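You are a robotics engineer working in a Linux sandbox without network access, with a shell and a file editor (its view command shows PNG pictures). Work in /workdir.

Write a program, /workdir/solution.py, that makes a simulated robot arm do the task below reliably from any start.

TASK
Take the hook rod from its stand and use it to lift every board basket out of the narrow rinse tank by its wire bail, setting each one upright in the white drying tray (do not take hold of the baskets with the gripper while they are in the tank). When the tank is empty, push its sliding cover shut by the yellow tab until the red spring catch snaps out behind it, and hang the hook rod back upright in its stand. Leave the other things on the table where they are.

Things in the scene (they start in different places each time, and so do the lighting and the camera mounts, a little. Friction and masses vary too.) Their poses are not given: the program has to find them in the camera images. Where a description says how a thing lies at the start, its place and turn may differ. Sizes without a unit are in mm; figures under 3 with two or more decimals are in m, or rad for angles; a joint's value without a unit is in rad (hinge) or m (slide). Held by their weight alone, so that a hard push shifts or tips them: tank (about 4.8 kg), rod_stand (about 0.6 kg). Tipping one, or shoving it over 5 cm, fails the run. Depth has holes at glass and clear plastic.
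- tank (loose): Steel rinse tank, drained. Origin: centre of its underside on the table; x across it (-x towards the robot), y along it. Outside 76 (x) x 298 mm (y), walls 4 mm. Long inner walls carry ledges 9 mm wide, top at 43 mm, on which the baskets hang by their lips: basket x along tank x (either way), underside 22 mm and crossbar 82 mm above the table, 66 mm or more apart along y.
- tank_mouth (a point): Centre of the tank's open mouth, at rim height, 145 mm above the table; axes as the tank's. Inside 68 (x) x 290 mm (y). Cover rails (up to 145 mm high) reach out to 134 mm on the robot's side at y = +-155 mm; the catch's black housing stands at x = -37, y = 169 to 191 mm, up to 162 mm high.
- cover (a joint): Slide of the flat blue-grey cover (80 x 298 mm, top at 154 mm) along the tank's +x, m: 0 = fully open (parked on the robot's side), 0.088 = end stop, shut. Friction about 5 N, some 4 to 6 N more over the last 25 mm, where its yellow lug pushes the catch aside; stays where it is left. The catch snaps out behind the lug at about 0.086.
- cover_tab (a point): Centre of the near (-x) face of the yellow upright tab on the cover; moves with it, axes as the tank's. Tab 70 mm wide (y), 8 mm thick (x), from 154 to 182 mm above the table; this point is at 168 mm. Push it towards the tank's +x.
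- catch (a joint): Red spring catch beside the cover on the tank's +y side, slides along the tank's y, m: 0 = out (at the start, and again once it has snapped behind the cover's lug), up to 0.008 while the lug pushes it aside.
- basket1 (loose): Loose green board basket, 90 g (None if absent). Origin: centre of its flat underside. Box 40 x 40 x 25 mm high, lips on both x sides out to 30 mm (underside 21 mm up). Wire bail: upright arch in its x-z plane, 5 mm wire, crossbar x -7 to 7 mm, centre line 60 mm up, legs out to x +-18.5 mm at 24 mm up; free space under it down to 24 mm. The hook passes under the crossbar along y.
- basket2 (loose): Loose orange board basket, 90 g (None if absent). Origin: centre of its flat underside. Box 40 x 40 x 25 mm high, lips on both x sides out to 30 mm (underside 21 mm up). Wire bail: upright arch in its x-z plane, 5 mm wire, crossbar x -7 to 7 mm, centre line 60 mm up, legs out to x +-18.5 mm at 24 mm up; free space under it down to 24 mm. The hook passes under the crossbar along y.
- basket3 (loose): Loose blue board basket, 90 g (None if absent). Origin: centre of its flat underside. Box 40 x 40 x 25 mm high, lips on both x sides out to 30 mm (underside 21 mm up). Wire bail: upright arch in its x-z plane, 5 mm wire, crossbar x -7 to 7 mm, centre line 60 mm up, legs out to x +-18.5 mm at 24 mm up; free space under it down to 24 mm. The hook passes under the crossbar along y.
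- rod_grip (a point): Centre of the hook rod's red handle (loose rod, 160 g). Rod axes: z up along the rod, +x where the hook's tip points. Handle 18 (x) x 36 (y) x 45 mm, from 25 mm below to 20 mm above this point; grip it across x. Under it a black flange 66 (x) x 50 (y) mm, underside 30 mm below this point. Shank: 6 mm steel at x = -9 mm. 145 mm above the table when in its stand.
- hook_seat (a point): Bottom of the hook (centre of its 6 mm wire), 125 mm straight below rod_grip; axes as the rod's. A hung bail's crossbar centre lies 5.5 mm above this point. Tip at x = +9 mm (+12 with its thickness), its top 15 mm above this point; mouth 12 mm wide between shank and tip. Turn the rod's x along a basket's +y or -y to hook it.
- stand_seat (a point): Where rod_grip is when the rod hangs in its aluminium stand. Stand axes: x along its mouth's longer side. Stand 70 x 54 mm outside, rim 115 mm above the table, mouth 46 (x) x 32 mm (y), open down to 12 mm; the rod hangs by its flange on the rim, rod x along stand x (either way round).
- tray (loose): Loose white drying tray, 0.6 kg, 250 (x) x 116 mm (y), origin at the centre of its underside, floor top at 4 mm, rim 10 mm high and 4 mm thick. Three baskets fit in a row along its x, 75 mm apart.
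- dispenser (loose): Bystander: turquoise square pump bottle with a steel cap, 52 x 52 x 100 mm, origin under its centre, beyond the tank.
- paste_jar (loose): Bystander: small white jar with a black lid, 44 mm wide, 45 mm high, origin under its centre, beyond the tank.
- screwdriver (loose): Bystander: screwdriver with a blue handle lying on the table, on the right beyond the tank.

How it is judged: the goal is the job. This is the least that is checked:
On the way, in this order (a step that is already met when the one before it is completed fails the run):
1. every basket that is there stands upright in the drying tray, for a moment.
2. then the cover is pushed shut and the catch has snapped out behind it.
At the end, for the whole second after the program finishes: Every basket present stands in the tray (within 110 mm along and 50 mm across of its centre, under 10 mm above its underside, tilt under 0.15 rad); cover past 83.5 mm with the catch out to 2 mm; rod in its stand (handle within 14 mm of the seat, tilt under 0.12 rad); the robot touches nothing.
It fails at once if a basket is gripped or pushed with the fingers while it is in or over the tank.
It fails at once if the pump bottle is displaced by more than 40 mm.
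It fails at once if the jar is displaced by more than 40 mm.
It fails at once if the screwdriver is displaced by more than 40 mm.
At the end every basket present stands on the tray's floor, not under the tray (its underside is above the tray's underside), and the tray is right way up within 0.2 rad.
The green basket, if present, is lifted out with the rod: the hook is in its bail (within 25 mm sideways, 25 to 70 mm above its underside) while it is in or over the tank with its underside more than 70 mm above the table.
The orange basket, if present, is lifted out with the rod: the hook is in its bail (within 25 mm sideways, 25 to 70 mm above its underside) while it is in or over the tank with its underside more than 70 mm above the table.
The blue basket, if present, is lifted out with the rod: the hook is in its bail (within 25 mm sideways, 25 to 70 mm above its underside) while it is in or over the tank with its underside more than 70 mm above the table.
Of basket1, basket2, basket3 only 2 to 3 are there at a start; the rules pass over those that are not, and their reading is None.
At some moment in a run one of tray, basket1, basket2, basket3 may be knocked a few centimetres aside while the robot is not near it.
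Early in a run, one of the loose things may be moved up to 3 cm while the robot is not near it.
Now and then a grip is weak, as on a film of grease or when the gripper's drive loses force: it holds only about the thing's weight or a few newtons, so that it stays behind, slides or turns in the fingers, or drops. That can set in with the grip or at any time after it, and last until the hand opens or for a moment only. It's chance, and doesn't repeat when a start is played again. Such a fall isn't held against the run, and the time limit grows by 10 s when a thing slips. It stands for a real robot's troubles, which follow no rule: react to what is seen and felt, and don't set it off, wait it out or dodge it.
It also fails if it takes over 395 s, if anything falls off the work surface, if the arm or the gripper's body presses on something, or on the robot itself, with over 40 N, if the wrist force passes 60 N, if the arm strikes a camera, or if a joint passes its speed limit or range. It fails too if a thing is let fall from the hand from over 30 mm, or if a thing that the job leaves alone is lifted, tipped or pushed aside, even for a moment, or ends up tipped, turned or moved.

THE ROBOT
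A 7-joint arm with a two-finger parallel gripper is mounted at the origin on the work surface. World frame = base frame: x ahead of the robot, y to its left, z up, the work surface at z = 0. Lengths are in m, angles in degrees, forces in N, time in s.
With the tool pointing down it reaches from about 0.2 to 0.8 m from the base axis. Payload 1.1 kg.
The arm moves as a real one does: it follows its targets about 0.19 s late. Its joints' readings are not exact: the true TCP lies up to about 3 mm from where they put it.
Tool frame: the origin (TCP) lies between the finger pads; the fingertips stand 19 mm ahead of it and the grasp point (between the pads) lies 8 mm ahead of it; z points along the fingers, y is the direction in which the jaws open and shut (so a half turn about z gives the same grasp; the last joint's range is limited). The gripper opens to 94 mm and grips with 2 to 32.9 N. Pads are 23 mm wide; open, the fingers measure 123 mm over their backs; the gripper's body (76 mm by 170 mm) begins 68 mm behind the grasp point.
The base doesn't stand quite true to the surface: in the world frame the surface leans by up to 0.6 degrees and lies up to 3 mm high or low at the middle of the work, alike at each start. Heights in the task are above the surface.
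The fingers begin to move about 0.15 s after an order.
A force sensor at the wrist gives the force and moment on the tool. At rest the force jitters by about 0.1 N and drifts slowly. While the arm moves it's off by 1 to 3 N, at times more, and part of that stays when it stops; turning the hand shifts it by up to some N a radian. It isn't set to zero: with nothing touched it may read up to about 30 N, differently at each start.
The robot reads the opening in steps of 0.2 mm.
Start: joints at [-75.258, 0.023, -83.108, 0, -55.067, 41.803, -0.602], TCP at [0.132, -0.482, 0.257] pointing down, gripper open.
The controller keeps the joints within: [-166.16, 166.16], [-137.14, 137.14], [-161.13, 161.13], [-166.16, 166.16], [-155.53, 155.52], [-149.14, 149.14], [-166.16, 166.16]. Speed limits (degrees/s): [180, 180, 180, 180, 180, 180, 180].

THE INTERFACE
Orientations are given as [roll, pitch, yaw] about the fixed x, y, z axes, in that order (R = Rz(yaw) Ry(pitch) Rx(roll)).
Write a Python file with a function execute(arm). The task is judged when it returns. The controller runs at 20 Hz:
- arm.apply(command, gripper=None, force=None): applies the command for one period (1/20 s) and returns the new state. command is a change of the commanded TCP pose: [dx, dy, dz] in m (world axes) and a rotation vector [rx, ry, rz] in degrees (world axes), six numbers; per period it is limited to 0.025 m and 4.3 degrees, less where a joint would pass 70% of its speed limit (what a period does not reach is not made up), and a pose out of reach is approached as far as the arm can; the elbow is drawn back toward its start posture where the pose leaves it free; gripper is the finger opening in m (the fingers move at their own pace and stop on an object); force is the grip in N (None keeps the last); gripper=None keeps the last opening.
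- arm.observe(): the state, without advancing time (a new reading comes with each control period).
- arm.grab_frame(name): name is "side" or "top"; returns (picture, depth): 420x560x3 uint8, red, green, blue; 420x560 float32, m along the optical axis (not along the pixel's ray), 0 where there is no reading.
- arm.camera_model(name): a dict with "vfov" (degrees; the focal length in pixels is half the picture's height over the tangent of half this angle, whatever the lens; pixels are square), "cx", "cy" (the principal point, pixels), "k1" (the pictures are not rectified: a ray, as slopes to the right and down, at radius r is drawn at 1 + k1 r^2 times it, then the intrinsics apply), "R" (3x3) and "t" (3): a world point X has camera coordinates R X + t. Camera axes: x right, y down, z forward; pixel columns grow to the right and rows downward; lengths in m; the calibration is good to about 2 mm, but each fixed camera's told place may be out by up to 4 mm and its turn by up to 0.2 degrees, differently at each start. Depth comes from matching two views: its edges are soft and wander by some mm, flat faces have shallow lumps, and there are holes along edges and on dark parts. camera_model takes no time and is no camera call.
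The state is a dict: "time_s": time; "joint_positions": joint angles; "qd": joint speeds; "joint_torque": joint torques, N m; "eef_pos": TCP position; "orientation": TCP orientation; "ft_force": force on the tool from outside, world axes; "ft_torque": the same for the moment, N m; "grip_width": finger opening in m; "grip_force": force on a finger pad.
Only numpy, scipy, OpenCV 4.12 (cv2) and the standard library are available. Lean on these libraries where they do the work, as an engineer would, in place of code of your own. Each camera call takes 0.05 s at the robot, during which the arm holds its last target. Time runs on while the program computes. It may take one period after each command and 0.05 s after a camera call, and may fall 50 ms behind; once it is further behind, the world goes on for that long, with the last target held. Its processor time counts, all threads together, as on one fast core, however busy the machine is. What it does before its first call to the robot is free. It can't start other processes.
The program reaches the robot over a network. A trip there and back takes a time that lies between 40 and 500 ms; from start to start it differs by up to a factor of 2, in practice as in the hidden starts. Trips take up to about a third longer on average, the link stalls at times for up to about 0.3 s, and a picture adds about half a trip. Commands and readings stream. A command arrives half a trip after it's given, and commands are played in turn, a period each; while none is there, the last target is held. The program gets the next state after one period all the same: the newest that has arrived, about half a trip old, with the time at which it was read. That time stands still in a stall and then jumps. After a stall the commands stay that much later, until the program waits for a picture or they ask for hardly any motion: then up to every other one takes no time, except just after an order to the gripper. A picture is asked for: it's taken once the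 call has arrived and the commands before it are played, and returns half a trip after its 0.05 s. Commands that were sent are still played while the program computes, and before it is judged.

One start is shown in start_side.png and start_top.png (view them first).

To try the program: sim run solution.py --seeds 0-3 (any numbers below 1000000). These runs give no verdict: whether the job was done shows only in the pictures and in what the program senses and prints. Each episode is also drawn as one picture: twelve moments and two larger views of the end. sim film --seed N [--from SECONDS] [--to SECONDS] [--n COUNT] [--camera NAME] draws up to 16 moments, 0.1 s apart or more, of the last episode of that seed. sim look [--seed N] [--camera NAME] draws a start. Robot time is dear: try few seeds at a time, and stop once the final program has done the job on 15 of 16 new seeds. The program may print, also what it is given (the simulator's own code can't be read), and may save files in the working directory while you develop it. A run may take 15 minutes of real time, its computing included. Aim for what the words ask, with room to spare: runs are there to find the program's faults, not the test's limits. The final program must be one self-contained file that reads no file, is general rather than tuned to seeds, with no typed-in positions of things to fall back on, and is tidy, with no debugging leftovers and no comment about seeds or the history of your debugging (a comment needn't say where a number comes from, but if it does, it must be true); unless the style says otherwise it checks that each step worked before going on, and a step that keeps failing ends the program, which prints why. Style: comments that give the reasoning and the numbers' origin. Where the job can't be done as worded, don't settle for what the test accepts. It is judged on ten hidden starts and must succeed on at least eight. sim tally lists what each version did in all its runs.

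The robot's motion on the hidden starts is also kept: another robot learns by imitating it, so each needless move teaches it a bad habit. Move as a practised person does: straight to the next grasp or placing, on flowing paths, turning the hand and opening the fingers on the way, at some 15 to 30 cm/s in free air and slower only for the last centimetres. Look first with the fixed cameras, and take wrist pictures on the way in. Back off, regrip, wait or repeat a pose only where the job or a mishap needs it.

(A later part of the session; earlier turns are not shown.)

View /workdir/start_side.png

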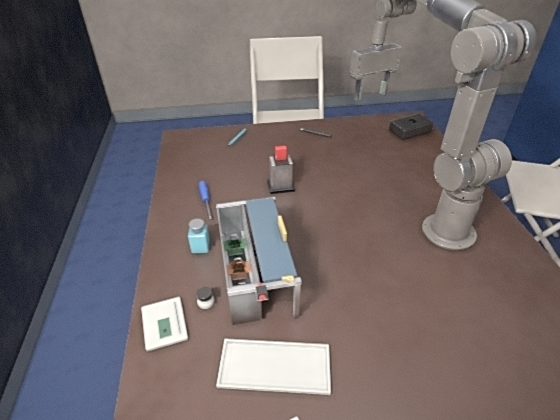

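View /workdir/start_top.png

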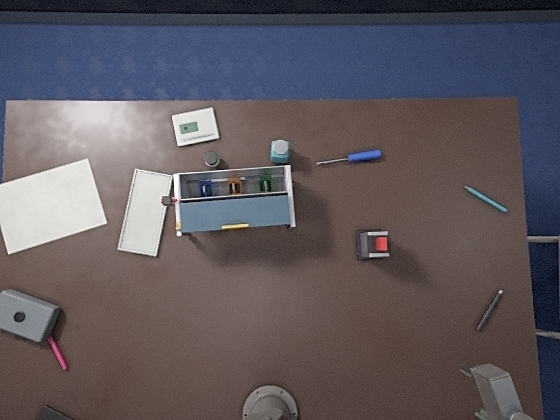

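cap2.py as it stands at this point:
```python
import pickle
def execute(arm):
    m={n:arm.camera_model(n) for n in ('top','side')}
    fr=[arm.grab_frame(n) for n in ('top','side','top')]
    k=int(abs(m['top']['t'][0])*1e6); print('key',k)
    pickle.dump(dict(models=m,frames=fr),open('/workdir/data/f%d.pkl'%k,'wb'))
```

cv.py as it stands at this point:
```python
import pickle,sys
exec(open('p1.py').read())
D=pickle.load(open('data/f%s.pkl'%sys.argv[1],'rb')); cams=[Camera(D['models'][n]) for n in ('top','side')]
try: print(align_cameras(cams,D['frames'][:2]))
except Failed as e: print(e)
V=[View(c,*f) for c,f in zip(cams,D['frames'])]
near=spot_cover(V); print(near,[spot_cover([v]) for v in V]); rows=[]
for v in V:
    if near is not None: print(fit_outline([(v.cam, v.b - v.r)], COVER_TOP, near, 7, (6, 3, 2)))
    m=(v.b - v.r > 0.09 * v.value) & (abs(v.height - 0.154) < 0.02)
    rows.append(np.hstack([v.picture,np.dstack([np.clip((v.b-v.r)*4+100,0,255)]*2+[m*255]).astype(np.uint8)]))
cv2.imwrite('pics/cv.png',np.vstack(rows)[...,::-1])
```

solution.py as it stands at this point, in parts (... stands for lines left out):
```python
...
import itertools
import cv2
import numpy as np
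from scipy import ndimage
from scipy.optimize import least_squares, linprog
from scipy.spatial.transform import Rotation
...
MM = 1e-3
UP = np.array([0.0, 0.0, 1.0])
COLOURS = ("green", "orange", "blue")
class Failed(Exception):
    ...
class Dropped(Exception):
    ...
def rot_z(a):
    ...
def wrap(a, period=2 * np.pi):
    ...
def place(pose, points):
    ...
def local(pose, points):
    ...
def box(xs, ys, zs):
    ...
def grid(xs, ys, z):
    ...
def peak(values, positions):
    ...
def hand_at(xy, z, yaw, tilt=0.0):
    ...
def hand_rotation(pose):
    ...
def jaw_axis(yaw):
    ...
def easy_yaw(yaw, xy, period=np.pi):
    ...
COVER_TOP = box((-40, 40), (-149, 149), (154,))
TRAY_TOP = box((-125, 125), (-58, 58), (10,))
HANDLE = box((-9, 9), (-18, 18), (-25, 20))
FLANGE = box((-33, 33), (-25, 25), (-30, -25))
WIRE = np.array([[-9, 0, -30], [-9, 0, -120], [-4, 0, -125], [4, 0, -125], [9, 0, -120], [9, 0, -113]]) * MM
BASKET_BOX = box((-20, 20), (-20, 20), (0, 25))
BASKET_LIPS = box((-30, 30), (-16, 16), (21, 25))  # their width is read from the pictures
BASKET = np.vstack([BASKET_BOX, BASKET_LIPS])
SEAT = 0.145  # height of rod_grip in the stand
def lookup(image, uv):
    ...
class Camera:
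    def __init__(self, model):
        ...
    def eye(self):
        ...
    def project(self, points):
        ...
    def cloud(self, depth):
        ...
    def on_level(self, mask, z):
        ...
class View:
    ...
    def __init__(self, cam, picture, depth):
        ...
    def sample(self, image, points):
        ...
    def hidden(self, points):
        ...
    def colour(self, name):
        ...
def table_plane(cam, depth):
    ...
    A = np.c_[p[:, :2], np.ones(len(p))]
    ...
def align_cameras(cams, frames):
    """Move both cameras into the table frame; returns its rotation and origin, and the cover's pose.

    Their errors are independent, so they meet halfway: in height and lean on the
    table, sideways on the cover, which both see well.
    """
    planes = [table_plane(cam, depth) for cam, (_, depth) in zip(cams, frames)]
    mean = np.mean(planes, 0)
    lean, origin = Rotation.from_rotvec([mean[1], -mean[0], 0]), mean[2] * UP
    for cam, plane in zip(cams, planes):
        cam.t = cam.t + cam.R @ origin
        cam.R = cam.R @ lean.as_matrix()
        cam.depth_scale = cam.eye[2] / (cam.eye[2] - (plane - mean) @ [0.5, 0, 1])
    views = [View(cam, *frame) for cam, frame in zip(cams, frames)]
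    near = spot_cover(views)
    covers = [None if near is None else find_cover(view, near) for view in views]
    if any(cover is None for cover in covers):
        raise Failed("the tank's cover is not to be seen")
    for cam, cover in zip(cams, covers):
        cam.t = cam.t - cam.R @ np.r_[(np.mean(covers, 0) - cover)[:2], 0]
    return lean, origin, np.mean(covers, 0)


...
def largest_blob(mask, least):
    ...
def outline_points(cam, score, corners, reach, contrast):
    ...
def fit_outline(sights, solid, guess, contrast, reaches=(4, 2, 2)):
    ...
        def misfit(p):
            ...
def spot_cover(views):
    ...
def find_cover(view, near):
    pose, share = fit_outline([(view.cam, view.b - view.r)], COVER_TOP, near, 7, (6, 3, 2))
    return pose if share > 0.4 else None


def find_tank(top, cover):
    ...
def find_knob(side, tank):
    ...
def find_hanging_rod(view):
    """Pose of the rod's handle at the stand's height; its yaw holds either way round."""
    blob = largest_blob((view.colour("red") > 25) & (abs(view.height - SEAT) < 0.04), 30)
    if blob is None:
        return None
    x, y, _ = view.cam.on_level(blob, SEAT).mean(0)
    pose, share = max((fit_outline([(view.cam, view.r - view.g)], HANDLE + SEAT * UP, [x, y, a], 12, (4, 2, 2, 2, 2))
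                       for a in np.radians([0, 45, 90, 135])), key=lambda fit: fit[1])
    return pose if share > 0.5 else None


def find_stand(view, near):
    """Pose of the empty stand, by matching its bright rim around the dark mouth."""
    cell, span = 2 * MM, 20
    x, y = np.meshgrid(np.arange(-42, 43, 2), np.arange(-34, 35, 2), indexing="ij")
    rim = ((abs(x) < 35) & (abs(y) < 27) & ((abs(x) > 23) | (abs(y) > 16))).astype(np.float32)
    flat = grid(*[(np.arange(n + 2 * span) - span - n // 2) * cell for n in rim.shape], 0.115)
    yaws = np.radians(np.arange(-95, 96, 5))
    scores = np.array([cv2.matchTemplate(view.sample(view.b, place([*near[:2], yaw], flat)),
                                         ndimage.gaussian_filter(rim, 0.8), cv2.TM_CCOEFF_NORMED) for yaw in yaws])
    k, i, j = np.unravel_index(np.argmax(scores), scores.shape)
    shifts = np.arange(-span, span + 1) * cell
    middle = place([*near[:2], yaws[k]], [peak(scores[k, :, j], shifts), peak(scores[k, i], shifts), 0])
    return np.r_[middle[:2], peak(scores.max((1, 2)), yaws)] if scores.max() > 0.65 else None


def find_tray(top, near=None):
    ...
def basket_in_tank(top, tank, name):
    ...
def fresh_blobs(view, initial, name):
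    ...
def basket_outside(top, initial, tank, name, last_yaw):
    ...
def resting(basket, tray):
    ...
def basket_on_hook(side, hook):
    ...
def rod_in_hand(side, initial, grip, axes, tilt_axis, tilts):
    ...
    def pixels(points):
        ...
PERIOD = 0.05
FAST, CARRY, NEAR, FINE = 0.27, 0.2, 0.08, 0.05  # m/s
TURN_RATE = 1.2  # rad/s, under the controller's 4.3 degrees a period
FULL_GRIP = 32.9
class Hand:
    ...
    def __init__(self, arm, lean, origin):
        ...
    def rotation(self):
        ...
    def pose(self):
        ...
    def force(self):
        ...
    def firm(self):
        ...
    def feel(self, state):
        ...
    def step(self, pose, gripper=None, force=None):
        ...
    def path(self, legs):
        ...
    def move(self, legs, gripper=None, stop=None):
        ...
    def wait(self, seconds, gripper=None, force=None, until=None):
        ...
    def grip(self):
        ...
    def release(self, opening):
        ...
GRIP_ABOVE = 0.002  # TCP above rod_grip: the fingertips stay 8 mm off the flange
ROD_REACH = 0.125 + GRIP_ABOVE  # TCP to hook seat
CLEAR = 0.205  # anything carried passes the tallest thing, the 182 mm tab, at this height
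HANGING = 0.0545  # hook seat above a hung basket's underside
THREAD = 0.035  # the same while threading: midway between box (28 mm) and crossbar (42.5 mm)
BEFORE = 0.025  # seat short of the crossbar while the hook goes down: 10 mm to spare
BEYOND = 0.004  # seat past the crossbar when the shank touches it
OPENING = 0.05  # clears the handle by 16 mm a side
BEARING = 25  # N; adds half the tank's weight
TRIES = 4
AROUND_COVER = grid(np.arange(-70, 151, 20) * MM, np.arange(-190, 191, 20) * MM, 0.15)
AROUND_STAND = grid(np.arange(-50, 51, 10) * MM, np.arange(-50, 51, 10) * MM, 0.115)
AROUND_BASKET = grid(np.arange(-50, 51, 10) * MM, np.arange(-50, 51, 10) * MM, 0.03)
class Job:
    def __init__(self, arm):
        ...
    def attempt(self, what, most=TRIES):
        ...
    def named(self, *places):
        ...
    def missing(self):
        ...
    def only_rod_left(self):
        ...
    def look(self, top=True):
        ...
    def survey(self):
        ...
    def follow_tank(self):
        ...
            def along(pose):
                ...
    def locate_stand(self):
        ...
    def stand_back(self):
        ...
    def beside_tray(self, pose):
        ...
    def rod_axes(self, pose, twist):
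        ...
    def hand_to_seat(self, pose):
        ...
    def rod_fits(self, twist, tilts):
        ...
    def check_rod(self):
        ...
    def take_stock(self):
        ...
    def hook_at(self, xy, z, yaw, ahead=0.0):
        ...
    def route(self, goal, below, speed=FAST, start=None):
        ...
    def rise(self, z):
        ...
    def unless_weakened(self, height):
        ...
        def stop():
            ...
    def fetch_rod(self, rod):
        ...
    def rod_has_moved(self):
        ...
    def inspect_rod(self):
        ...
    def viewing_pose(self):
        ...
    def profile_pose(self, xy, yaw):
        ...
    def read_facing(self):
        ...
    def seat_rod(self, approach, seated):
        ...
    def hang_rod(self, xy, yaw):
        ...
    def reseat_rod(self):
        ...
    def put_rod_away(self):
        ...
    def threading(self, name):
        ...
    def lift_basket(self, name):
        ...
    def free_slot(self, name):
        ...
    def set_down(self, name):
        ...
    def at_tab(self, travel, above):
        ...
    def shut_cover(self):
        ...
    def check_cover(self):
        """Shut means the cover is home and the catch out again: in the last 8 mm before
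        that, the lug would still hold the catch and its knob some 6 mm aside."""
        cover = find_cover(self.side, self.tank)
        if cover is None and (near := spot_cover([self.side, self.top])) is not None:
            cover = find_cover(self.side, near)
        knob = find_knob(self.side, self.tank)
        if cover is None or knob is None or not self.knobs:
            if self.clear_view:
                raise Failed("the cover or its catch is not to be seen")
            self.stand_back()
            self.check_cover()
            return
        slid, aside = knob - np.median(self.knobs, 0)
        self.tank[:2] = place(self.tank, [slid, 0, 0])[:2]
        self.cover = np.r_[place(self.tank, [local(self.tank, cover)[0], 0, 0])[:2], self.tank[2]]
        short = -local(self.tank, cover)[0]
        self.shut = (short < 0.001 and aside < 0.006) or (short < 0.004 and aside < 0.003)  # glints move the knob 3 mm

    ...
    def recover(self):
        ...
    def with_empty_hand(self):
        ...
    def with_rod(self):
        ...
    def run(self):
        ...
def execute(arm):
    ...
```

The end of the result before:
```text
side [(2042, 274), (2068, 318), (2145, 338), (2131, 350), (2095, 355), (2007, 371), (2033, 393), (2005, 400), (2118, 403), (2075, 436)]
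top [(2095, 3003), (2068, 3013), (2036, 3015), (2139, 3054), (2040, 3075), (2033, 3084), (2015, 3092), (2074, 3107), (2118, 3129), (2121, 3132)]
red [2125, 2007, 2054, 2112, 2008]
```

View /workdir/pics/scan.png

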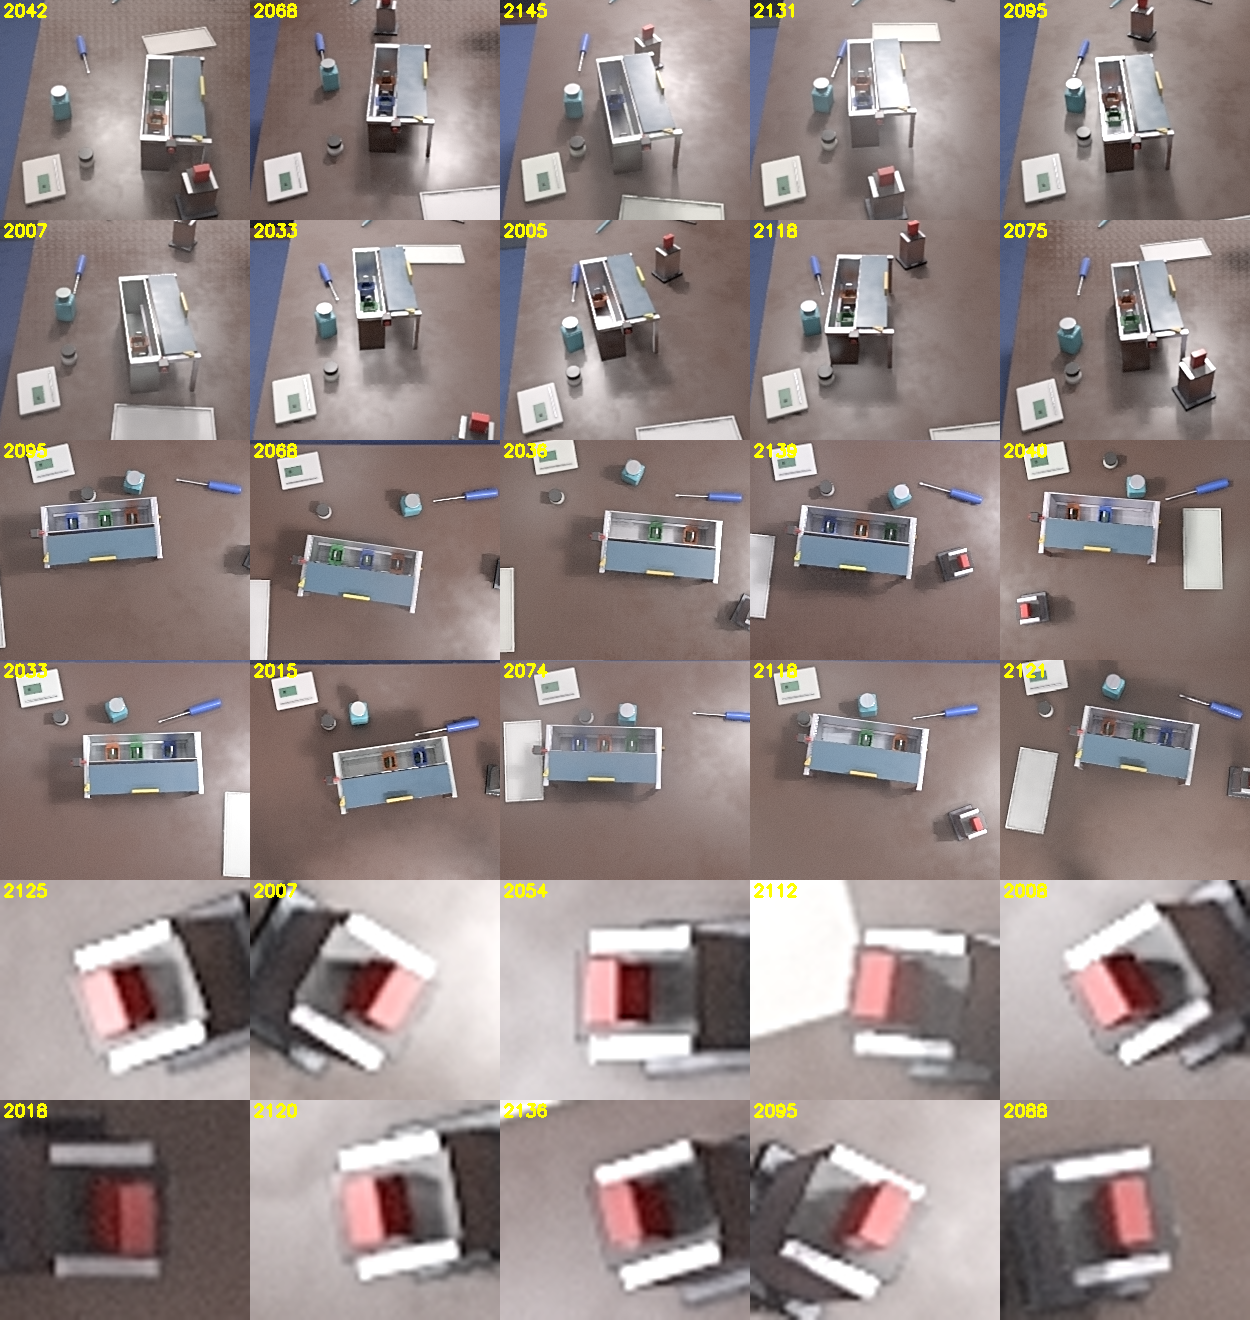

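```bash
cd /workdir; for s in 2131 2145 2095 2007 2068 2075 2074 2125 2112 2018; do echo -n "$s "; sim run cap2.py --seeds $s | grep key; done
cat > cv2t.py <<'E'
import glob,pickle,sys
exec(open('p1.py').read())
np.set_printoptions(suppress=True,linewidth=220,precision=2)
f3=lambda p:np.round([p[0]*1e3,p[1]*1e3,np.degrees(p[2])],1)
def raw():
  for f in sorted(glob.glob('data/[sf]*.pkl')):
    D=pickle.load(open(f,'rb'))
    m=D['models']; fr=[s[1] for s in D['shots'][:2]] if f[5]=='s' else D['frames'][:2]
    cams=[Camera(m[n]) for n in ('top','side')]
    planes = [table_plane(cam, depth) for cam, (_, depth) in zip(cams, fr)]
    mean = np.mean(planes, 0)
    lean, origin = Rotation.from_rotvec([mean[1], -mean[0], 0]), mean[2] * UP
    for cam, plane in zip(cams, planes):
        cam.t = cam.t + cam.R @ origin
        cam.R = cam.R @ lean.as_matrix()
        cam.depth_scale = cam.eye[2] / (cam.eye[2] - (plane - mean) @ [0.5, 0, 1])
    yield f[5:-4],[View(c,*x) for c,x in zip(cams,fr)]
if __name__=='__main__':
  for k,V in raw():
    near=spot_cover(V); t=find_cover(V[0],near); v=V[1]; o=[]
    for sc in (v.b-v.r,v.b-.85*v.r,v.b-.7*v.r):
        p,sh=fit_outline([(v.cam,sc)],COVER_TOP,near,7,(6,3,2)); o.append('%s %.2f'%(f3(p-t),sh))
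    print(k.ljust(7),*[x.ljust(28) for x in o])
E
python3 cv2t.py
```

```text
2131     key 4101
2145     key 25582
2095     key 23482
2007     key 18103
2068     key 5240
2075     key 464
2074     key 12072
2125     key 1586
2112     key 9341
2018     key 4896
f12072  [-2.  -2.9 -0.2] 0.85        [ 4.7 -3.5 -0.8] 0.62        [ 4.9 -2.6 -0.8] 0.57       
f1586   [-0.   2.4  0. ] 0.83        [ 0.1  1.4 -0.1] 0.72        [ 0.1  2.1 -0.1] 0.74       
f16957  [ 7.3  3.7 -2.6] 0.39        [ 8.7  4.5 -0.4] 0.62        [ 8.7  4.8 -0.3] 0.60       
f18103  [-0.7 -3.  -0.4] 0.51        [14.1 -1.6 -0.4] 0.66        [13.6 -1.1 -0.8] 0.61       
f23482  [-4.   3.2 -0.1] 0.51        [3.8 4.6 3.9] 0.65           [3.6 4.6 2.1] 0.64          
f25582  [ 4.9 -5.4  1.1] 0.42        [10.1 -3.7 -0.3] 0.73        [10.3 -3.4 -0.3] 0.67       
f2796   [ 0.  -5.2 -0.5] 0.86        [ 0.5 -4.8 -0.2] 0.70        [ 0.1 -1.9 -0.4] 0.76       
f4101   [ 8.2  1.5 -6. ] 0.28        [ 5. -2.  0.] 0.63           [ 5.1 16.8 -0.2] 0.60       
f464    [-0.6  3.2  0.1] 0.64        [0.3 2.7 0.1] 0.77           [6.9 2.6 3.3] 0.58          
f4896   [7.2 0.1 0.2] 0.83           [ 7.2 -0.6  0.1] 0.86        [ 7. -0.  0.] 0.87          
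f5240   [ 4.3  0.8 -0.2] 0.60        [ 6.1  0.4 -0.8] 0.58        [ 5.2  0.8 -1.3] 0.59       
f9341   [-1.5 -3.3  0.2] 0.76        [-1.9 -3.4  0.1] 0.78        [-2.4 -2.8  0. ] 0.79       
s10343  [-4.6 -1.5  0.3] 0.78        [-3.7 -1.7  1. ] 0.66        [-4.   0.5  0.8] 0.67       
s1225   [-5.2  0.3  0. ] 0.92        [-5.  -0.5  0. ] 0.87        [-5.   0.4  0.1] 0.86       
s14124  [-5.1 -3.8 -0.1] 0.80        [-4.9 -4.8  0.3] 0.71        [-5.1  6.4  0.4] 0.70       
s14707  [ 2.6 -0.4  0.3] 0.92        [ 2.2 -0.6  0.3] 0.90        [2.1 0.3 0.2] 0.88          
s15001  [1.  4.  0.1] 0.73           [0.6 3.5 0.1] 0.84           [ 0.2  3.8 -0. ] 0.86       
s16674  [ 5.  -6.4  0.2] 0.78        [ 5.1 -6.3  0. ] 0.76        [ 4.8 -3.5 -0.1] 0.86       
s18496  [-0.2  0.8 -0.2] 0.80        [-0.2  0.7 -0.2] 0.90        [-0.5  0.8 -0.1] 0.92       
s18585  [ 2.7  0.8 -0.1] 0.84        [ 2.6  0.2 -0. ] 0.90        [ 2.5  0.8 -0. ] 0.93       
s19276  [ 1.5  3.7 -0. ] 0.77        [5.2 2.7 2.3] 0.71           [5.4 3.3 2.5] 0.77          
s19706  [ 2.2  0.4 -0.1] 0.75        [ 4.4 -0.3  0.5] 0.73        [ 4.3  1.6 -1.2] 0.57       
s20297  [7.7 9.4 1. ] 0.57           [12.2  9.7  0.3] 0.79        [12.4 10.1  0.3] 0.78       
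s20798  [-1.7  0.1 -0.1] 0.90        [-1.7 -0.5 -0.2] 0.87        [-1.4  0.5 -0.6] 0.83       
s22265  [2.6 4.  0. ] 0.79           [3.6 3.9 0.2] 0.85           [3.5 4.3 0.3] 0.89          
s23408  [3.  2.3 0.2] 0.89           [7.1 2.6 2.3] 0.76           [7.5 3.  2.5] 0.69          
s26564  [  3.6 -10.6  -0.4] 0.70     [ 4.4 -9.9 -0.5] 0.86        [ 4.4 13.  -0.5] 0.69       
s2796   [ 0.  -5.2 -0.5] 0.86        [ 0.5 -4.8 -0.2] 0.70        [ 0.1 -1.9 -0.4] 0.76       
s27979  [ 3.3 -6.1  0.3] 0.80        [ 2.5 -6.2  0.1] 0.77        [ 1.9 -5.7 -0.1] 0.83       
s28935  [-5.6  1.9  0.2] 0.85        [ 8.4  5.  -7.9] 0.49        [ 8.9  4.7 -7.8] 0.47       
s3008   [0.  2.  0.1] 0.82           [2.8 1.1 1.1] 0.69           [2.1 1.4 1. ] 0.60          
s31935  [-3.  -7.6  0.3] 0.89        [ 0.6 -7.4  0.3] 0.65        [ 1.  -5.1  0.1] 0.54       
s33049  [-0.4  2.9  0.1] 0.84        [-0.8  2.8 -0. ] 0.90        [-1.2  3.7 -0.2] 0.94       
s34281  [2.4 2.6 0.2] 0.84           [3.8 0.8 0.9] 0.84           [3.3 4.2 0.9] 0.72          
s34500  [6.5 5.2 0.4] 0.85           [6. 5. 0.] 0.95              [ 5.7  5.7 -0.1] 0.94       
s34843  [ 0.7 -6.  -0.5] 0.77        [  2.  -10.2   1.2] 0.50     [ 1.1 -7.6  0.9] 0.60       
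s35392  [ 1.2  4.6 -0. ] 0.86        [ 0.6  4.8 -0.1] 0.84        [-0.1  5.4 -0.2] 0.89       
s40335  [1.4 2.5 0.1] 0.79           [ 2.7 -1.6  1.3] 0.72        [ 8.1 17.4 -0.6] 0.60       
s42354  [ 2.5  2.9 -0.1] 0.75        [ 2.2  2.5 -0. ] 0.90        [ 2.   3.5 -0. ] 0.95       
s4503   [-0.3  1.6  0.1] 0.87        [-0.9  2.2  0.1] 0.90        [-1.5  3.2 -0. ] 0.95       
s5178   [ 2.9 -3.  -0.1] 0.83        [ 2.8 -3.4  0.2] 0.84        [ 6.9 -2.3  2.4] 0.68       
s5180   [ 5.6  0.3 -0.2] 0.85        [ 5.8 -0.7 -0.2] 0.86        [ 5.6  0.2 -0.4] 0.83       
s5306   [-3.   3.2  0.2] 0.80        [-2.7  1.1  0.3] 0.79        [-3.   1.2  0.2] 0.73       
s5683   [ 2.4 -1.5  0.6] 0.81        [ 7.5 -3.5  1.4] 0.54        [ 7.8 -2.9  1.3] 0.52       
s6235   [5.4 1.1 0.4] 0.58           [11.4  1.6  0.2] 0.62        [11.7  1.7  0.2] 0.61       
s6257   [ 0.3  9.5 -0.2] 0.83        [ 0.2  8.8 -0.2] 0.90        [ 0.   9.4 -0.3] 0.90       
s6448   [ 5.7 -5.4  0.5] 0.84        [ 5.5 -5.2  0.4] 0.91        [ 5.  -4.5  0.1] 0.94       
s8269   [-1.7  4.  -0. ] 0.84        [-2.5  3.7 -0.2] 0.81        [-3.   3.9 -0.4] 0.88       
s8389   [ 0.6  3.9 -0. ] 0.85        [ 1.1  3.2 -0.1] 0.86        [ 0.9  3.4 -0.1] 0.88
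```

```bash
cd /workdir; cat > cv3.py <<'E'
from cv2t import *
TAB=box((-40,-32),(-35,35),(154,182))
def tabfit(v,near):
    return fit_outline([(v.cam,np.minimum(v.r,v.g)-v.b)],TAB,near,7,(6,3,2))
def mid(p): return place(p,[-.036,0,0])[:2]
ims=[];E=[]
for k,V in raw():
    near=spot_cover(V); t=find_cover(V[0],near); v=V[1]
    p,sh=fit_outline([(v.cam,v.b-v.r)],COVER_TOP,near,7,(6,3,2))
    q,s2=tabfit(v,t); q0,s0=tabfit(V[0],t)
    print(k.ljust(7),('%s %.2f'%(f3(p-t),sh)).ljust(26),('tab %s %.1f %.2f'%((mid(q)-mid(t))*1e3,np.degrees(q[2]-t[2]),s2)).ljust(32),'top tab %s %.2f'%((mid(q0)-mid(t))*1e3,s0))
    if sh>.72: E.append((mid(q)-mid(p))*1e3)
    if k[0]=='f' or sh<.6:
        c=v.cam.project(place(t,[0,0,.154])).astype(int); im=cv2.resize(v.picture[c[1]-50:c[1]+50,c[0]-30:c[0]+40],None,fx=3,fy=3,interpolation=cv2.INTER_CUBIC)
        pp=np.r_[t[:2]+mid(q)-mid(t),t[2]]
        for P,S,col in ((p,COVER_TOP,(255,0,0)),(pp,COVER_TOP,(0,255,0)),(q,TAB,(0,0,255))):
            cv2.polylines(im,[cv2.convexHull(np.int32((v.cam.project(place(P,S))-c+[30.5,50.5])*3))],True,col)
        ims.append(cv2.putText(im,k,(2,14),0,.5,(255,255,0)))
print(np.mean(E,0),np.std(E,0))
while len(ims)%6: ims.append(ims[0]*0)
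cv2.imwrite('pics/cv.png',np.vstack([np.hstack(ims[i:i+6]) for i in range(0,len(ims),6)])[...,::-1])
E
python3 cv3.py
```

View /workdir/pics/cv.png

```text
f12072  [-2.  -2.9 -0.2] 0.85      tab [-2.92 -7.73] 3.0 0.81       top tab [  68.48 3079.39] 0.00
f1586   [-0.   2.4  0. ] 0.83      tab [-2.1  -3.92] 0.8 0.93       top tab [-150.35 2317.01] 0.92
f16957  [ 7.3  3.7 -2.6] 0.39      tab [-0.28 -5.16] 0.0 0.95       top tab [ -98.14 3654.25] 0.00
f18103  [-0.7 -3.  -0.4] 0.51      tab [ -3.54 -12.07] -0.4 0.90    top tab [-158.43 3564.14] 0.00
f23482  [-4.   3.2 -0.1] 0.51      tab [-5.97 -4.44] 1.3 0.93       top tab [-178.29 2938.67] 0.00
f25582  [ 4.9 -5.4  1.1] 0.42      tab [  2.24 -12.3 ] -1.9 0.62    top tab [-351.47 3061.03] 0.00
f2796   [ 0.  -5.2 -0.5] 0.86      tab [-0.69 -5.3 ] 3.9 0.62       top tab [ 123.87 2586.29] 0.00
f4101   [ 8.2  1.5 -6. ] 0.28      tab [ -4.35 -14.36] 2.1 0.68     top tab [  -6.48 3389.77] 0.51
f464    [-0.6  3.2  0.1] 0.64      tab [-2.13 -4.3 ] 1.1 0.95       top tab [   11.06 -1302.98] 0.70
f4896   [7.2 0.1 0.2] 0.83         tab [ 5.29 -3.15] 0.6 0.95       top tab [  354.14 -2308.27] 0.00
f5240   [ 4.3  0.8 -0.2] 0.60      tab [ 1.44 -3.63] 3.7 0.66       top tab [ 197.23 1354.17] 0.00
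f9341   [-1.5 -3.3  0.2] 0.76      tab [-2.91 -7.47] 2.9 0.81       top tab [-150.95 2863.52] 0.00
s10343  [-4.6 -1.5  0.3] 0.78      tab [-6.74 -7.35] 2.3 0.93       top tab [ 130.9  1645.13] 0.00
s1225   [-5.2  0.3  0. ] 0.92      tab [-7.3  -2.84] -0.2 0.98      top tab [-230.72 2242.72] 0.00
s14124  [-5.1 -3.8 -0.1] 0.80      tab [ -6.14 -10.05] 2.4 0.88     top tab [   17.54 -2323.93] 0.00
s14707  [ 2.6 -0.4  0.3] 0.92      tab [ 0.05 -5.15] 0.5 0.89       top tab [   6.68 -806.76] 0.00
s15001  [1.  4.  0.1] 0.73         tab [0.85 4.11] 5.2 0.61         top tab [ 487.52 3821.54] 0.00
s16674  [ 5.  -6.4  0.2] 0.78      tab [  2.45 -12.01] 2.4 0.95     top tab [  -19.54 -1504.04] 0.00
s18496  [-0.2  0.8 -0.2] 0.80      tab [-0.31  2.77] 5.5 0.61       top tab [ -230.72 -3565.48] 0.00
s18585  [ 2.7  0.8 -0.1] 0.84      tab [ 2.03 -4.98] 4.3 0.63       top tab [ -116.79 -2806.64] 0.24
s19276  [ 1.5  3.7 -0. ] 0.77      tab [1.88 9.02] 4.5 0.80         top tab [ -175.94 -1180.77] 0.76
s19706  [ 2.2  0.4 -0.1] 0.75      tab [-0.63 -7.93] 4.5 0.56       top tab [ 421.45 3609.94] 0.00
s20297  [7.7 9.4 1. ] 0.57         tab [ 4.83 -3.38] 2.1 0.86       top tab [-389.64 3202.8 ] 0.00
s20798  [-1.7  0.1 -0.1] 0.90      tab [-2.87 -5.09] -0.4 0.95      top tab [-185.59 2311.25] 0.00
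s22265  [2.6 4.  0. ] 0.79         tab [2.24 3.68] 4.0 0.76         top tab [ -89.19 3973.21] 0.00
s23408  [3.  2.3 0.2] 0.89         tab [1.64 0.95] 2.3 0.97         top tab [-238.12 3340.7 ] 0.07
s26564  [  3.6 -10.6  -0.4] 0.70   tab [  3.27 -15.71] 2.2 0.76     top tab [  -1.08 2545.31] 0.00
s2796   [ 0.  -5.2 -0.5] 0.86      tab [-0.69 -5.3 ] 3.9 0.62       top tab [ 123.87 2586.29] 0.00
s27979  [ 3.3 -6.1  0.3] 0.80      tab [ 0.81 -8.85] 2.7 0.82       top tab [ -31.84 -849.44] 0.00
s28935  [-5.6  1.9  0.2] 0.85      tab [-6.07 -3.26] 1.1 0.93       top tab [  548.17 -3563.69] 0.00
s3008   [0.  2.  0.1] 0.82         tab [-0.91  3.  ] 5.3 0.74       top tab [ -443.07 -3409.49] 0.00
s31935  [-3.  -7.6  0.3] 0.89      tab [ -4.91 -13.2 ] 1.3 0.97     top tab [  -67.99 -1276.24] 0.00
s33049  [-0.4  2.9  0.1] 0.84      tab [-1.21  3.  ] 4.8 0.65       top tab [  95.14 2382.94] 0.00
s34281  [2.4 2.6 0.2] 0.84         tab [ 0.19 -6.52] 2.0 0.94       top tab [-335.85 2522.5 ] 0.00
s34500  [6.5 5.2 0.4] 0.85         tab [5.68 7.34] 5.3 0.62         top tab [ 349.94 3196.82] 0.00
s34843  [ 0.7 -6.  -0.5] 0.77      tab [-0.93 -5.85] 5.2 0.59       top tab [ 195.65 2504.5 ] 0.00
s35392  [ 1.2  4.6 -0. ] 0.86      tab [-1.16 -1.14] 2.3 0.92       top tab [  23.68 1687.54] 0.00
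s40335  [1.4 2.5 0.1] 0.79         tab [ 0.2  -8.17] 2.8 0.79       top tab [ -96.34 3675.12] 0.00
s42354  [ 2.5  2.9 -0.1] 0.75      tab [2.15 6.87] 4.2 0.67         top tab [ 341.01 2397.54] 0.00
s4503   [-0.3  1.6  0.1] 0.87      tab [-0.04 14.01] 6.1 0.61       top tab [ 492.51 3796.65] 0.00
s5178   [ 2.9 -3.  -0.1] 0.83      tab [ 3.33 -7.28] 2.5 0.82       top tab [-390.52 3688.25] 0.00
s5180   [ 5.6  0.3 -0.2] 0.85      tab [ 4.19 -3.63] 2.1 0.86       top tab [ -217.07 -1647.07] 0.00
s5306   [-3.   3.2  0.2] 0.80      tab [-3.01 -0.07] 3.5 0.72       top tab [  42.25 2546.36] 0.50
s5683   [ 2.4 -1.5  0.6] 0.81      tab [ 1.02 -6.2 ] 3.1 0.93       top tab [ 240.36 2276.48] 0.00
s6235   [5.4 1.1 0.4] 0.58         tab [ 2.88 -5.08] 2.9 0.94       top tab [  63.32 1231.72] 0.50
s6257   [ 0.3  9.5 -0.2] 0.83      tab [-0.    6.57] 4.3 0.65       top tab [ 168.02 3161.18] 0.00
s6448   [ 5.7 -5.4  0.5] 0.84      tab [  4.11 -17.74] -5.0 0.62    top tab [ 511.16 3839.65] 0.00
s8269   [-1.7  4.  -0. ] 0.84      tab [-3.04 -2.27] 3.5 0.81       top tab [-202.65 2475.3 ] 0.50
s8389   [ 0.6  3.9 -0. ] 0.85      tab [-0.24 -0.8 ] 2.6 0.84       top tab [ -134.53 -1818.64] 0.00
[-1.17 -3.03] [0.87 4.45]
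```

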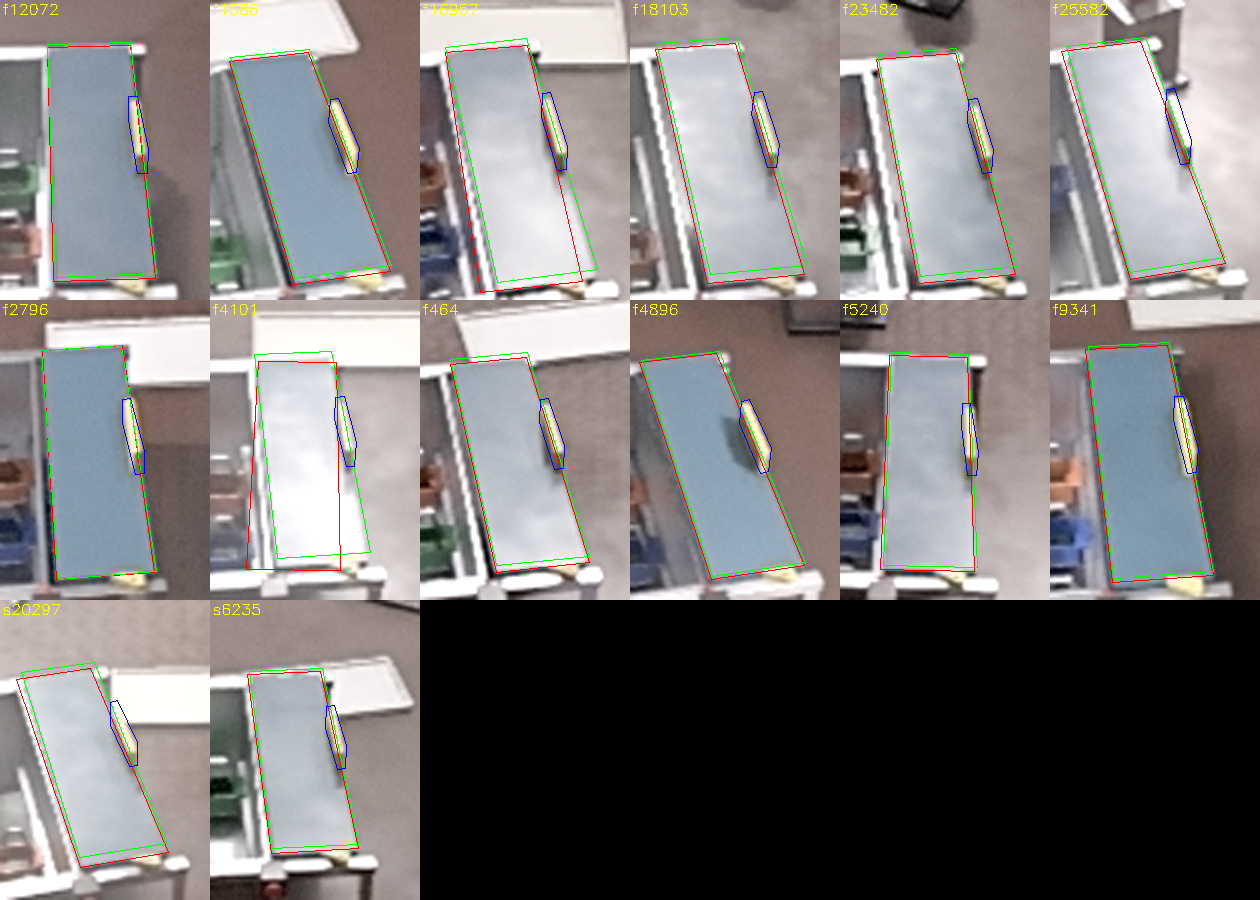

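```bash
cd /workdir; cp solution.py v36.py; python3 - <<'E'
s=open('p1.py').read()
s=s.replace('''    covers = [None if near is None else find_cover(view, near) for view in views]
    if any(cover is None for cover in covers):
        raise Failed("the tank's cover is not to be seen")
''','''    from_top = None if near is None else find_cover(views[0], near)
    from_side = None if from_top is None else cover_from_side(views[1], from_top)
    if from_side is None:
        raise Failed("the tank's cover is not to be seen")
    covers = [from_top, from_side]
''')
s=s.replace('''    return pose if share > 0.4 else None


def find_tank''','''    return pose if share > 0.5 else None


def cover_from_side(side, near):
    """The cover's pose, given its y and yaw and an x no more than 20 mm short.

    At the side camera's low angle, glare can turn the cover white. Its tab stays
    yellow, and gives x.
    """
    if (pose := find_cover(side, near)) is not None:
        return pose
    xs = np.arange(-110, 30, 0.5) * MM
    tab_top = place(near, grid(xs - 0.036, np.arange(-24, 25, 4) * MM, 0.182))
    yellow = np.median(side.sample(np.minimum(side.r, side.g) - side.b, tab_top), 1)
    ridge = yellow[20:-20] - (yellow[:-40] + yellow[40:]) / 2
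    return np.r_[place(near, [peak(ridge, xs[20:-20]), 0, 0])[:2], near[2]] if ridge.max() > 15 else None


def find_tank''')
open('p1.py','w').write(s)
s=open('p2.py').read()
s=s.replace('''        cover = find_cover(self.side, self.tank)
        if cover is None and (near := spot_cover([self.side, self.top])) is not None:
            cover = find_cover(self.side, near)
''','''        cover = cover_from_side(self.side, self.tank)
''')
open('p2.py','w').write(s)
E
cat p1.py p2.py > solution.py
cat > cv4.py <<'E'
from cv2t import *
import cv2t
def tab(side,near):
    xs = np.arange(-110, 30, 0.5) * MM
    tab_top = place(near, grid(xs - 0.036, np.arange(-24, 25, 4) * MM, 0.182))
    yellow = np.median(side.sample(np.minimum(side.r, side.g) - side.b, tab_top), 1)
    ridge = yellow[20:-20] - (yellow[:-40] + yellow[40:]) / 2
    i=ridge.argmax()
    return np.r_[place(near, [peak(ridge, xs[20:-20]), 0, 0])[:2], near[2]],ridge.max(),ridge[abs(np.arange(len(ridge))-i)>24].max()
E=[]
for k,V in raw():
    near=spot_cover(V); t,s0=fit_outline([(V[0].cam,V[0].b-V[0].r)],COVER_TOP,near,7,(6,3,2)); v=V[1]
    p,sh=fit_outline([(v.cam,v.b-v.r)],COVER_TOP,t,7,(6,3,2)); q,r,r2=tab(v,t)
    o=''
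    if k[0]=='s':
        D=pickle.load(open('data/%s.pkl'%k,'rb')); cams=[Camera(D['models'][n]) for n in ('top','side')]
        fr=[s[1] for s in D['shots'][:2]]; cover=align_cameras(cams,fr)[2]; tank=find_tank(View(cams[0],*fr[0]),cover)
        for s in [s for s in D['shots'] if s[0]=='side'][-2:]:
            w=View(cams[1],*s[1]); a,sa=fit_outline([(w.cam,w.b-w.r)],COVER_TOP,tank,7,(6,3,2)); b,rb,_=tab(w,tank)
            o+=' | %.1f (%.2f) tab %.1f (%d)'%(local(tank,a)[0]*1e3,sa,local(tank,b)[0]*1e3,rb)
    print(k.ljust(7),'top %.2f'%s0,('%s %.2f'%((local(t,p)*1e3).round(1),sh)).ljust(20),('tab %.1f ridge %d next %d'%(local(t,q)[0]*1e3,r,r2)).ljust(26),o)
    if sh>.72: E.append((local(t,q)-local(t,p))[0]*1e3)
print(np.mean(E),np.std(E))
E
python3 cv4.py
```

```text
f12072  top 0.85 [-2.  -2.9] 0.86     tab -1.3 ridge 35 next 0   
f1586   top 0.84 [0.1 2.4] 0.83       tab 2.7 ridge 35 next 0    
f16957  top 0.90 [7.5 3.7] 0.39       tab 2.9 ridge 20 next 0    
f18103  top 0.89 [-0.9 -2.9] 0.51     tab 0.5 ridge 17 next 0    
f23482  top 0.90 [-3.9  3.5] 0.51     tab -3.7 ridge 23 next 0   
f25582  top 0.91 [ 4.9 -5.9] 0.43     tab 5.6 ridge 12 next 0    
f2796   top 0.84 [ 0.2 -5.3] 0.87     tab 1.0 ridge 40 next 0    
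f4101   top 0.87 [8.6 1.9] 0.27       tab -1.4 ridge 10 next 0   
f464    top 0.92 [-0.6  3.2] 0.64     tab 1.4 ridge 22 next 0    
f4896   top 0.92 [ 7.2 -0.9] 0.86     tab 9.1 ridge 31 next 0    
f5240   top 0.84 [4.1 1.4] 0.60       tab 3.8 ridge 26 next 0    
f9341   top 0.87 [-1.6 -3.2] 0.76     tab -0.2 ridge 45 next 0   
s10343  top 0.79 [-4.5 -1.8] 0.78     tab -3.1 ridge 38 next 0    | 1.0 (0.86) tab 0.8 (40) | 1.1 (0.77) tab 1.5 (36)
s1225   top 0.84 [-5.1  0.9] 0.93     tab -2.9 ridge 33 next 0    | 16.1 (0.88) tab 19.5 (40) | 16.1 (0.86) tab 19.5 (38)
s14124  top 0.84 [-5.1 -3.8] 0.80     tab -2.6 ridge 37 next 0    | 0.4 (0.80) tab 1.1 (41) | 0.4 (0.79) tab 1.0 (40)
s14707  top 0.88 [ 2.6 -0.5] 0.92     tab 3.1 ridge 27 next 0     | -16.2 (0.87) tab -17.3 (31) | -13.8 (0.80) tab -18.4 (31)
s15001  top 0.84 [0.5 4. ] 0.73       tab 1.7 ridge 45 next 0     | 3.5 (0.57) tab 3.1 (44) | 3.7 (0.67) tab 3.3 (42)
s16674  top 0.83 [ 5.1 -6.3] 0.77     tab 7.8 ridge 40 next 0     | 0.4 (0.49) tab -82.1 (42) | 0.2 (0.48) tab -83.8 (40)
s18496  top 0.82 [-0.3  0.8] 0.79     tab 0.8 ridge 39 next 2     | -2.6 (0.43) tab -86.8 (32) | -2.6 (0.44) tab -86.6 (39)
s18585  top 0.88 [2.7 0.9] 0.83       tab 4.0 ridge 41 next 0     | 8.3 (0.51) tab 1.0 (40) | 8.7 (0.51) tab 1.4 (40)
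s19276  top 0.88 [1.  3.9] 0.77       tab 1.6 ridge 40 next 1     | 1.9 (0.33) tab -85.9 (39) | 1.6 (0.29) tab -85.9 (42)
s19706  top 0.82 [2.1 0.6] 0.75       tab 2.9 ridge 29 next 1     | -0.4 (0.71) tab -0.4 (31) | -0.1 (0.73) tab -0.5 (30)
s20297  top 0.90 [8.8 8.4] 0.57       tab 7.6 ridge 17 next 0     | -1.2 (0.50) tab 1.9 (12) | -1.4 (0.52) tab 2.0 (13)
s20798  top 0.90 [-1.7  0.2] 0.89     tab 1.3 ridge 27 next 0     | 1.1 (0.84) tab 1.4 (32) | 1.1 (0.88) tab 1.6 (28)
s22265  top 0.91 [2.6 3.9] 0.79       tab 5.0 ridge 38 next 0     | 0.7 (0.75) tab 1.9 (37) | 1.4 (0.51) tab 0.0 (13)
s23408  top 0.82 [3.1 2.1] 0.89       tab 5.0 ridge 37 next 1     | 1.1 (0.83) tab 1.3 (39) | 1.1 (0.84) tab 1.5 (39)
s26564  top 0.78 [  3.5 -10.6] 0.70   tab 4.8 ridge 34 next 0     | 9.0 (0.71) tab 8.4 (30) | 9.0 (0.69) tab 8.3 (31)
s2796   top 0.84 [ 0.2 -5.3] 0.87     tab 1.0 ridge 40 next 0     | -1.9 (0.44) tab -86.0 (41) | -2.0 (0.44) tab -85.9 (41)
s27979  top 0.87 [ 3.5 -6. ] 0.80     tab 4.0 ridge 35 next 0     | 0.9 (0.78) tab 0.6 (39) | 0.8 (0.79) tab 0.6 (39)
s28935  top 0.84 [-5.2  2.7] 0.85     tab -3.3 ridge 39 next 0    | -0.3 (0.80) tab 0.6 (43) | 14.0 (0.78) tab 15.1 (44)
s3008   top 0.89 [-0.3  2. ] 0.82     tab -1.3 ridge 41 next 0    | 12.4 (0.77) tab 12.6 (38) | 13.0 (0.78) tab 13.3 (38)
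s31935  top 0.87 [-2.5 -7.8] 0.89     tab -1.1 ridge 35 next 0    | 2.1 (0.83) tab 2.0 (36) | 2.2 (0.73) tab 1.9 (37)
s33049  top 0.93 [-0.6  2.9] 0.84     tab -0.1 ridge 39 next 0    | 0.5 (0.74) tab 0.2 (32) | 0.7 (0.76) tab 0.2 (36)
s34281  top 0.87 [2.7 2.3] 0.84       tab 6.0 ridge 33 next 0     | 8.1 (0.28) tab -82.4 (32) | 8.4 (0.28) tab -82.3 (32)
s34500  top 0.90 [5.9 5.8] 0.85       tab 6.1 ridge 39 next 1     | 0.3 (0.67) tab -0.3 (35) | 0.1 (0.71) tab 0.2 (32)
s34843  top 0.88 [ 1.2 -6. ] 0.77     tab 0.5 ridge 33 next 0     | 7.4 (0.76) tab 7.7 (31) | 7.4 (0.73) tab 7.7 (32)
s35392  top 0.82 [1.1 4.6] 0.86       tab 2.0 ridge 39 next 0     | 2.5 (0.87) tab 2.3 (38) | 2.5 (0.87) tab 2.8 (39)
s40335  top 0.88 [1.5 2.4] 0.79       tab 2.7 ridge 29 next 0     | 15.8 (0.82) tab 16.6 (30) | 15.8 (0.86) tab 16.0 (32)
s42354  top 0.90 [2.  3.3] 0.75       tab 1.5 ridge 44 next 0     | 0.2 (0.73) tab 0.2 (41) | 0.3 (0.74) tab 0.4 (40)
s4503   top 0.92 [-0.5  1.6] 0.87     tab -1.1 ridge 40 next 0    | -2.8 (0.77) tab -3.3 (33) | -2.4 (0.75) tab -3.0 (40)
s5178   top 0.78 [ 2.6 -3.3] 0.82     tab 6.0 ridge 35 next 0     | 3.3 (0.84) tab 4.0 (39) | 3.4 (0.82) tab 3.8 (39)
s5180   top 0.92 [5.5 1.1] 0.85       tab 6.7 ridge 38 next 0     | 1.0 (0.86) tab 1.3 (40) | 1.1 (0.87) tab 1.3 (38)
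s5306   top 0.83 [-3.   3.1] 0.80     tab -1.1 ridge 34 next 0    | 0.4 (0.82) tab 0.8 (36) | 0.4 (0.81) tab 0.8 (35)
s5683   top 0.82 [ 2.5 -1.2] 0.81     tab 3.3 ridge 31 next 0     | 0.9 (0.69) tab 0.8 (25) | 0.8 (0.71) tab 1.0 (26)
s6235   top 0.85 [5.3 1.4] 0.58       tab 5.5 ridge 25 next 0     | -0.1 (0.73) tab -0.1 (24) | -0.2 (0.75) tab -0.9 (26)
s6257   top 0.92 [-0.2  9.5] 0.83     tab 0.5 ridge 36 next 1     | -1.1 (0.69) tab -0.8 (37) | -0.6 (0.71) tab -0.8 (38)
s6448   top 0.89 [ 6.4 -4.6] 0.84     tab 6.8 ridge 32 next 0     | 3.2 (0.59) tab 0.3 (29) | 3.2 (0.64) tab 0.8 (35)
s8269   top 0.90 [-1.4  4.1] 0.84     tab -0.5 ridge 29 next 0    | -0.0 (0.77) tab 0.9 (30) | -0.1 (0.78) tab 0.3 (30)
s8389   top 0.90 [0.3 3.9] 0.85       tab 2.3 ridge 45 next 0     | -0.3 (0.83) tab -0.8 (43) | -0.3 (0.86) tab -0.7 (45)
1.233734323884945 1.0535806342605525
```

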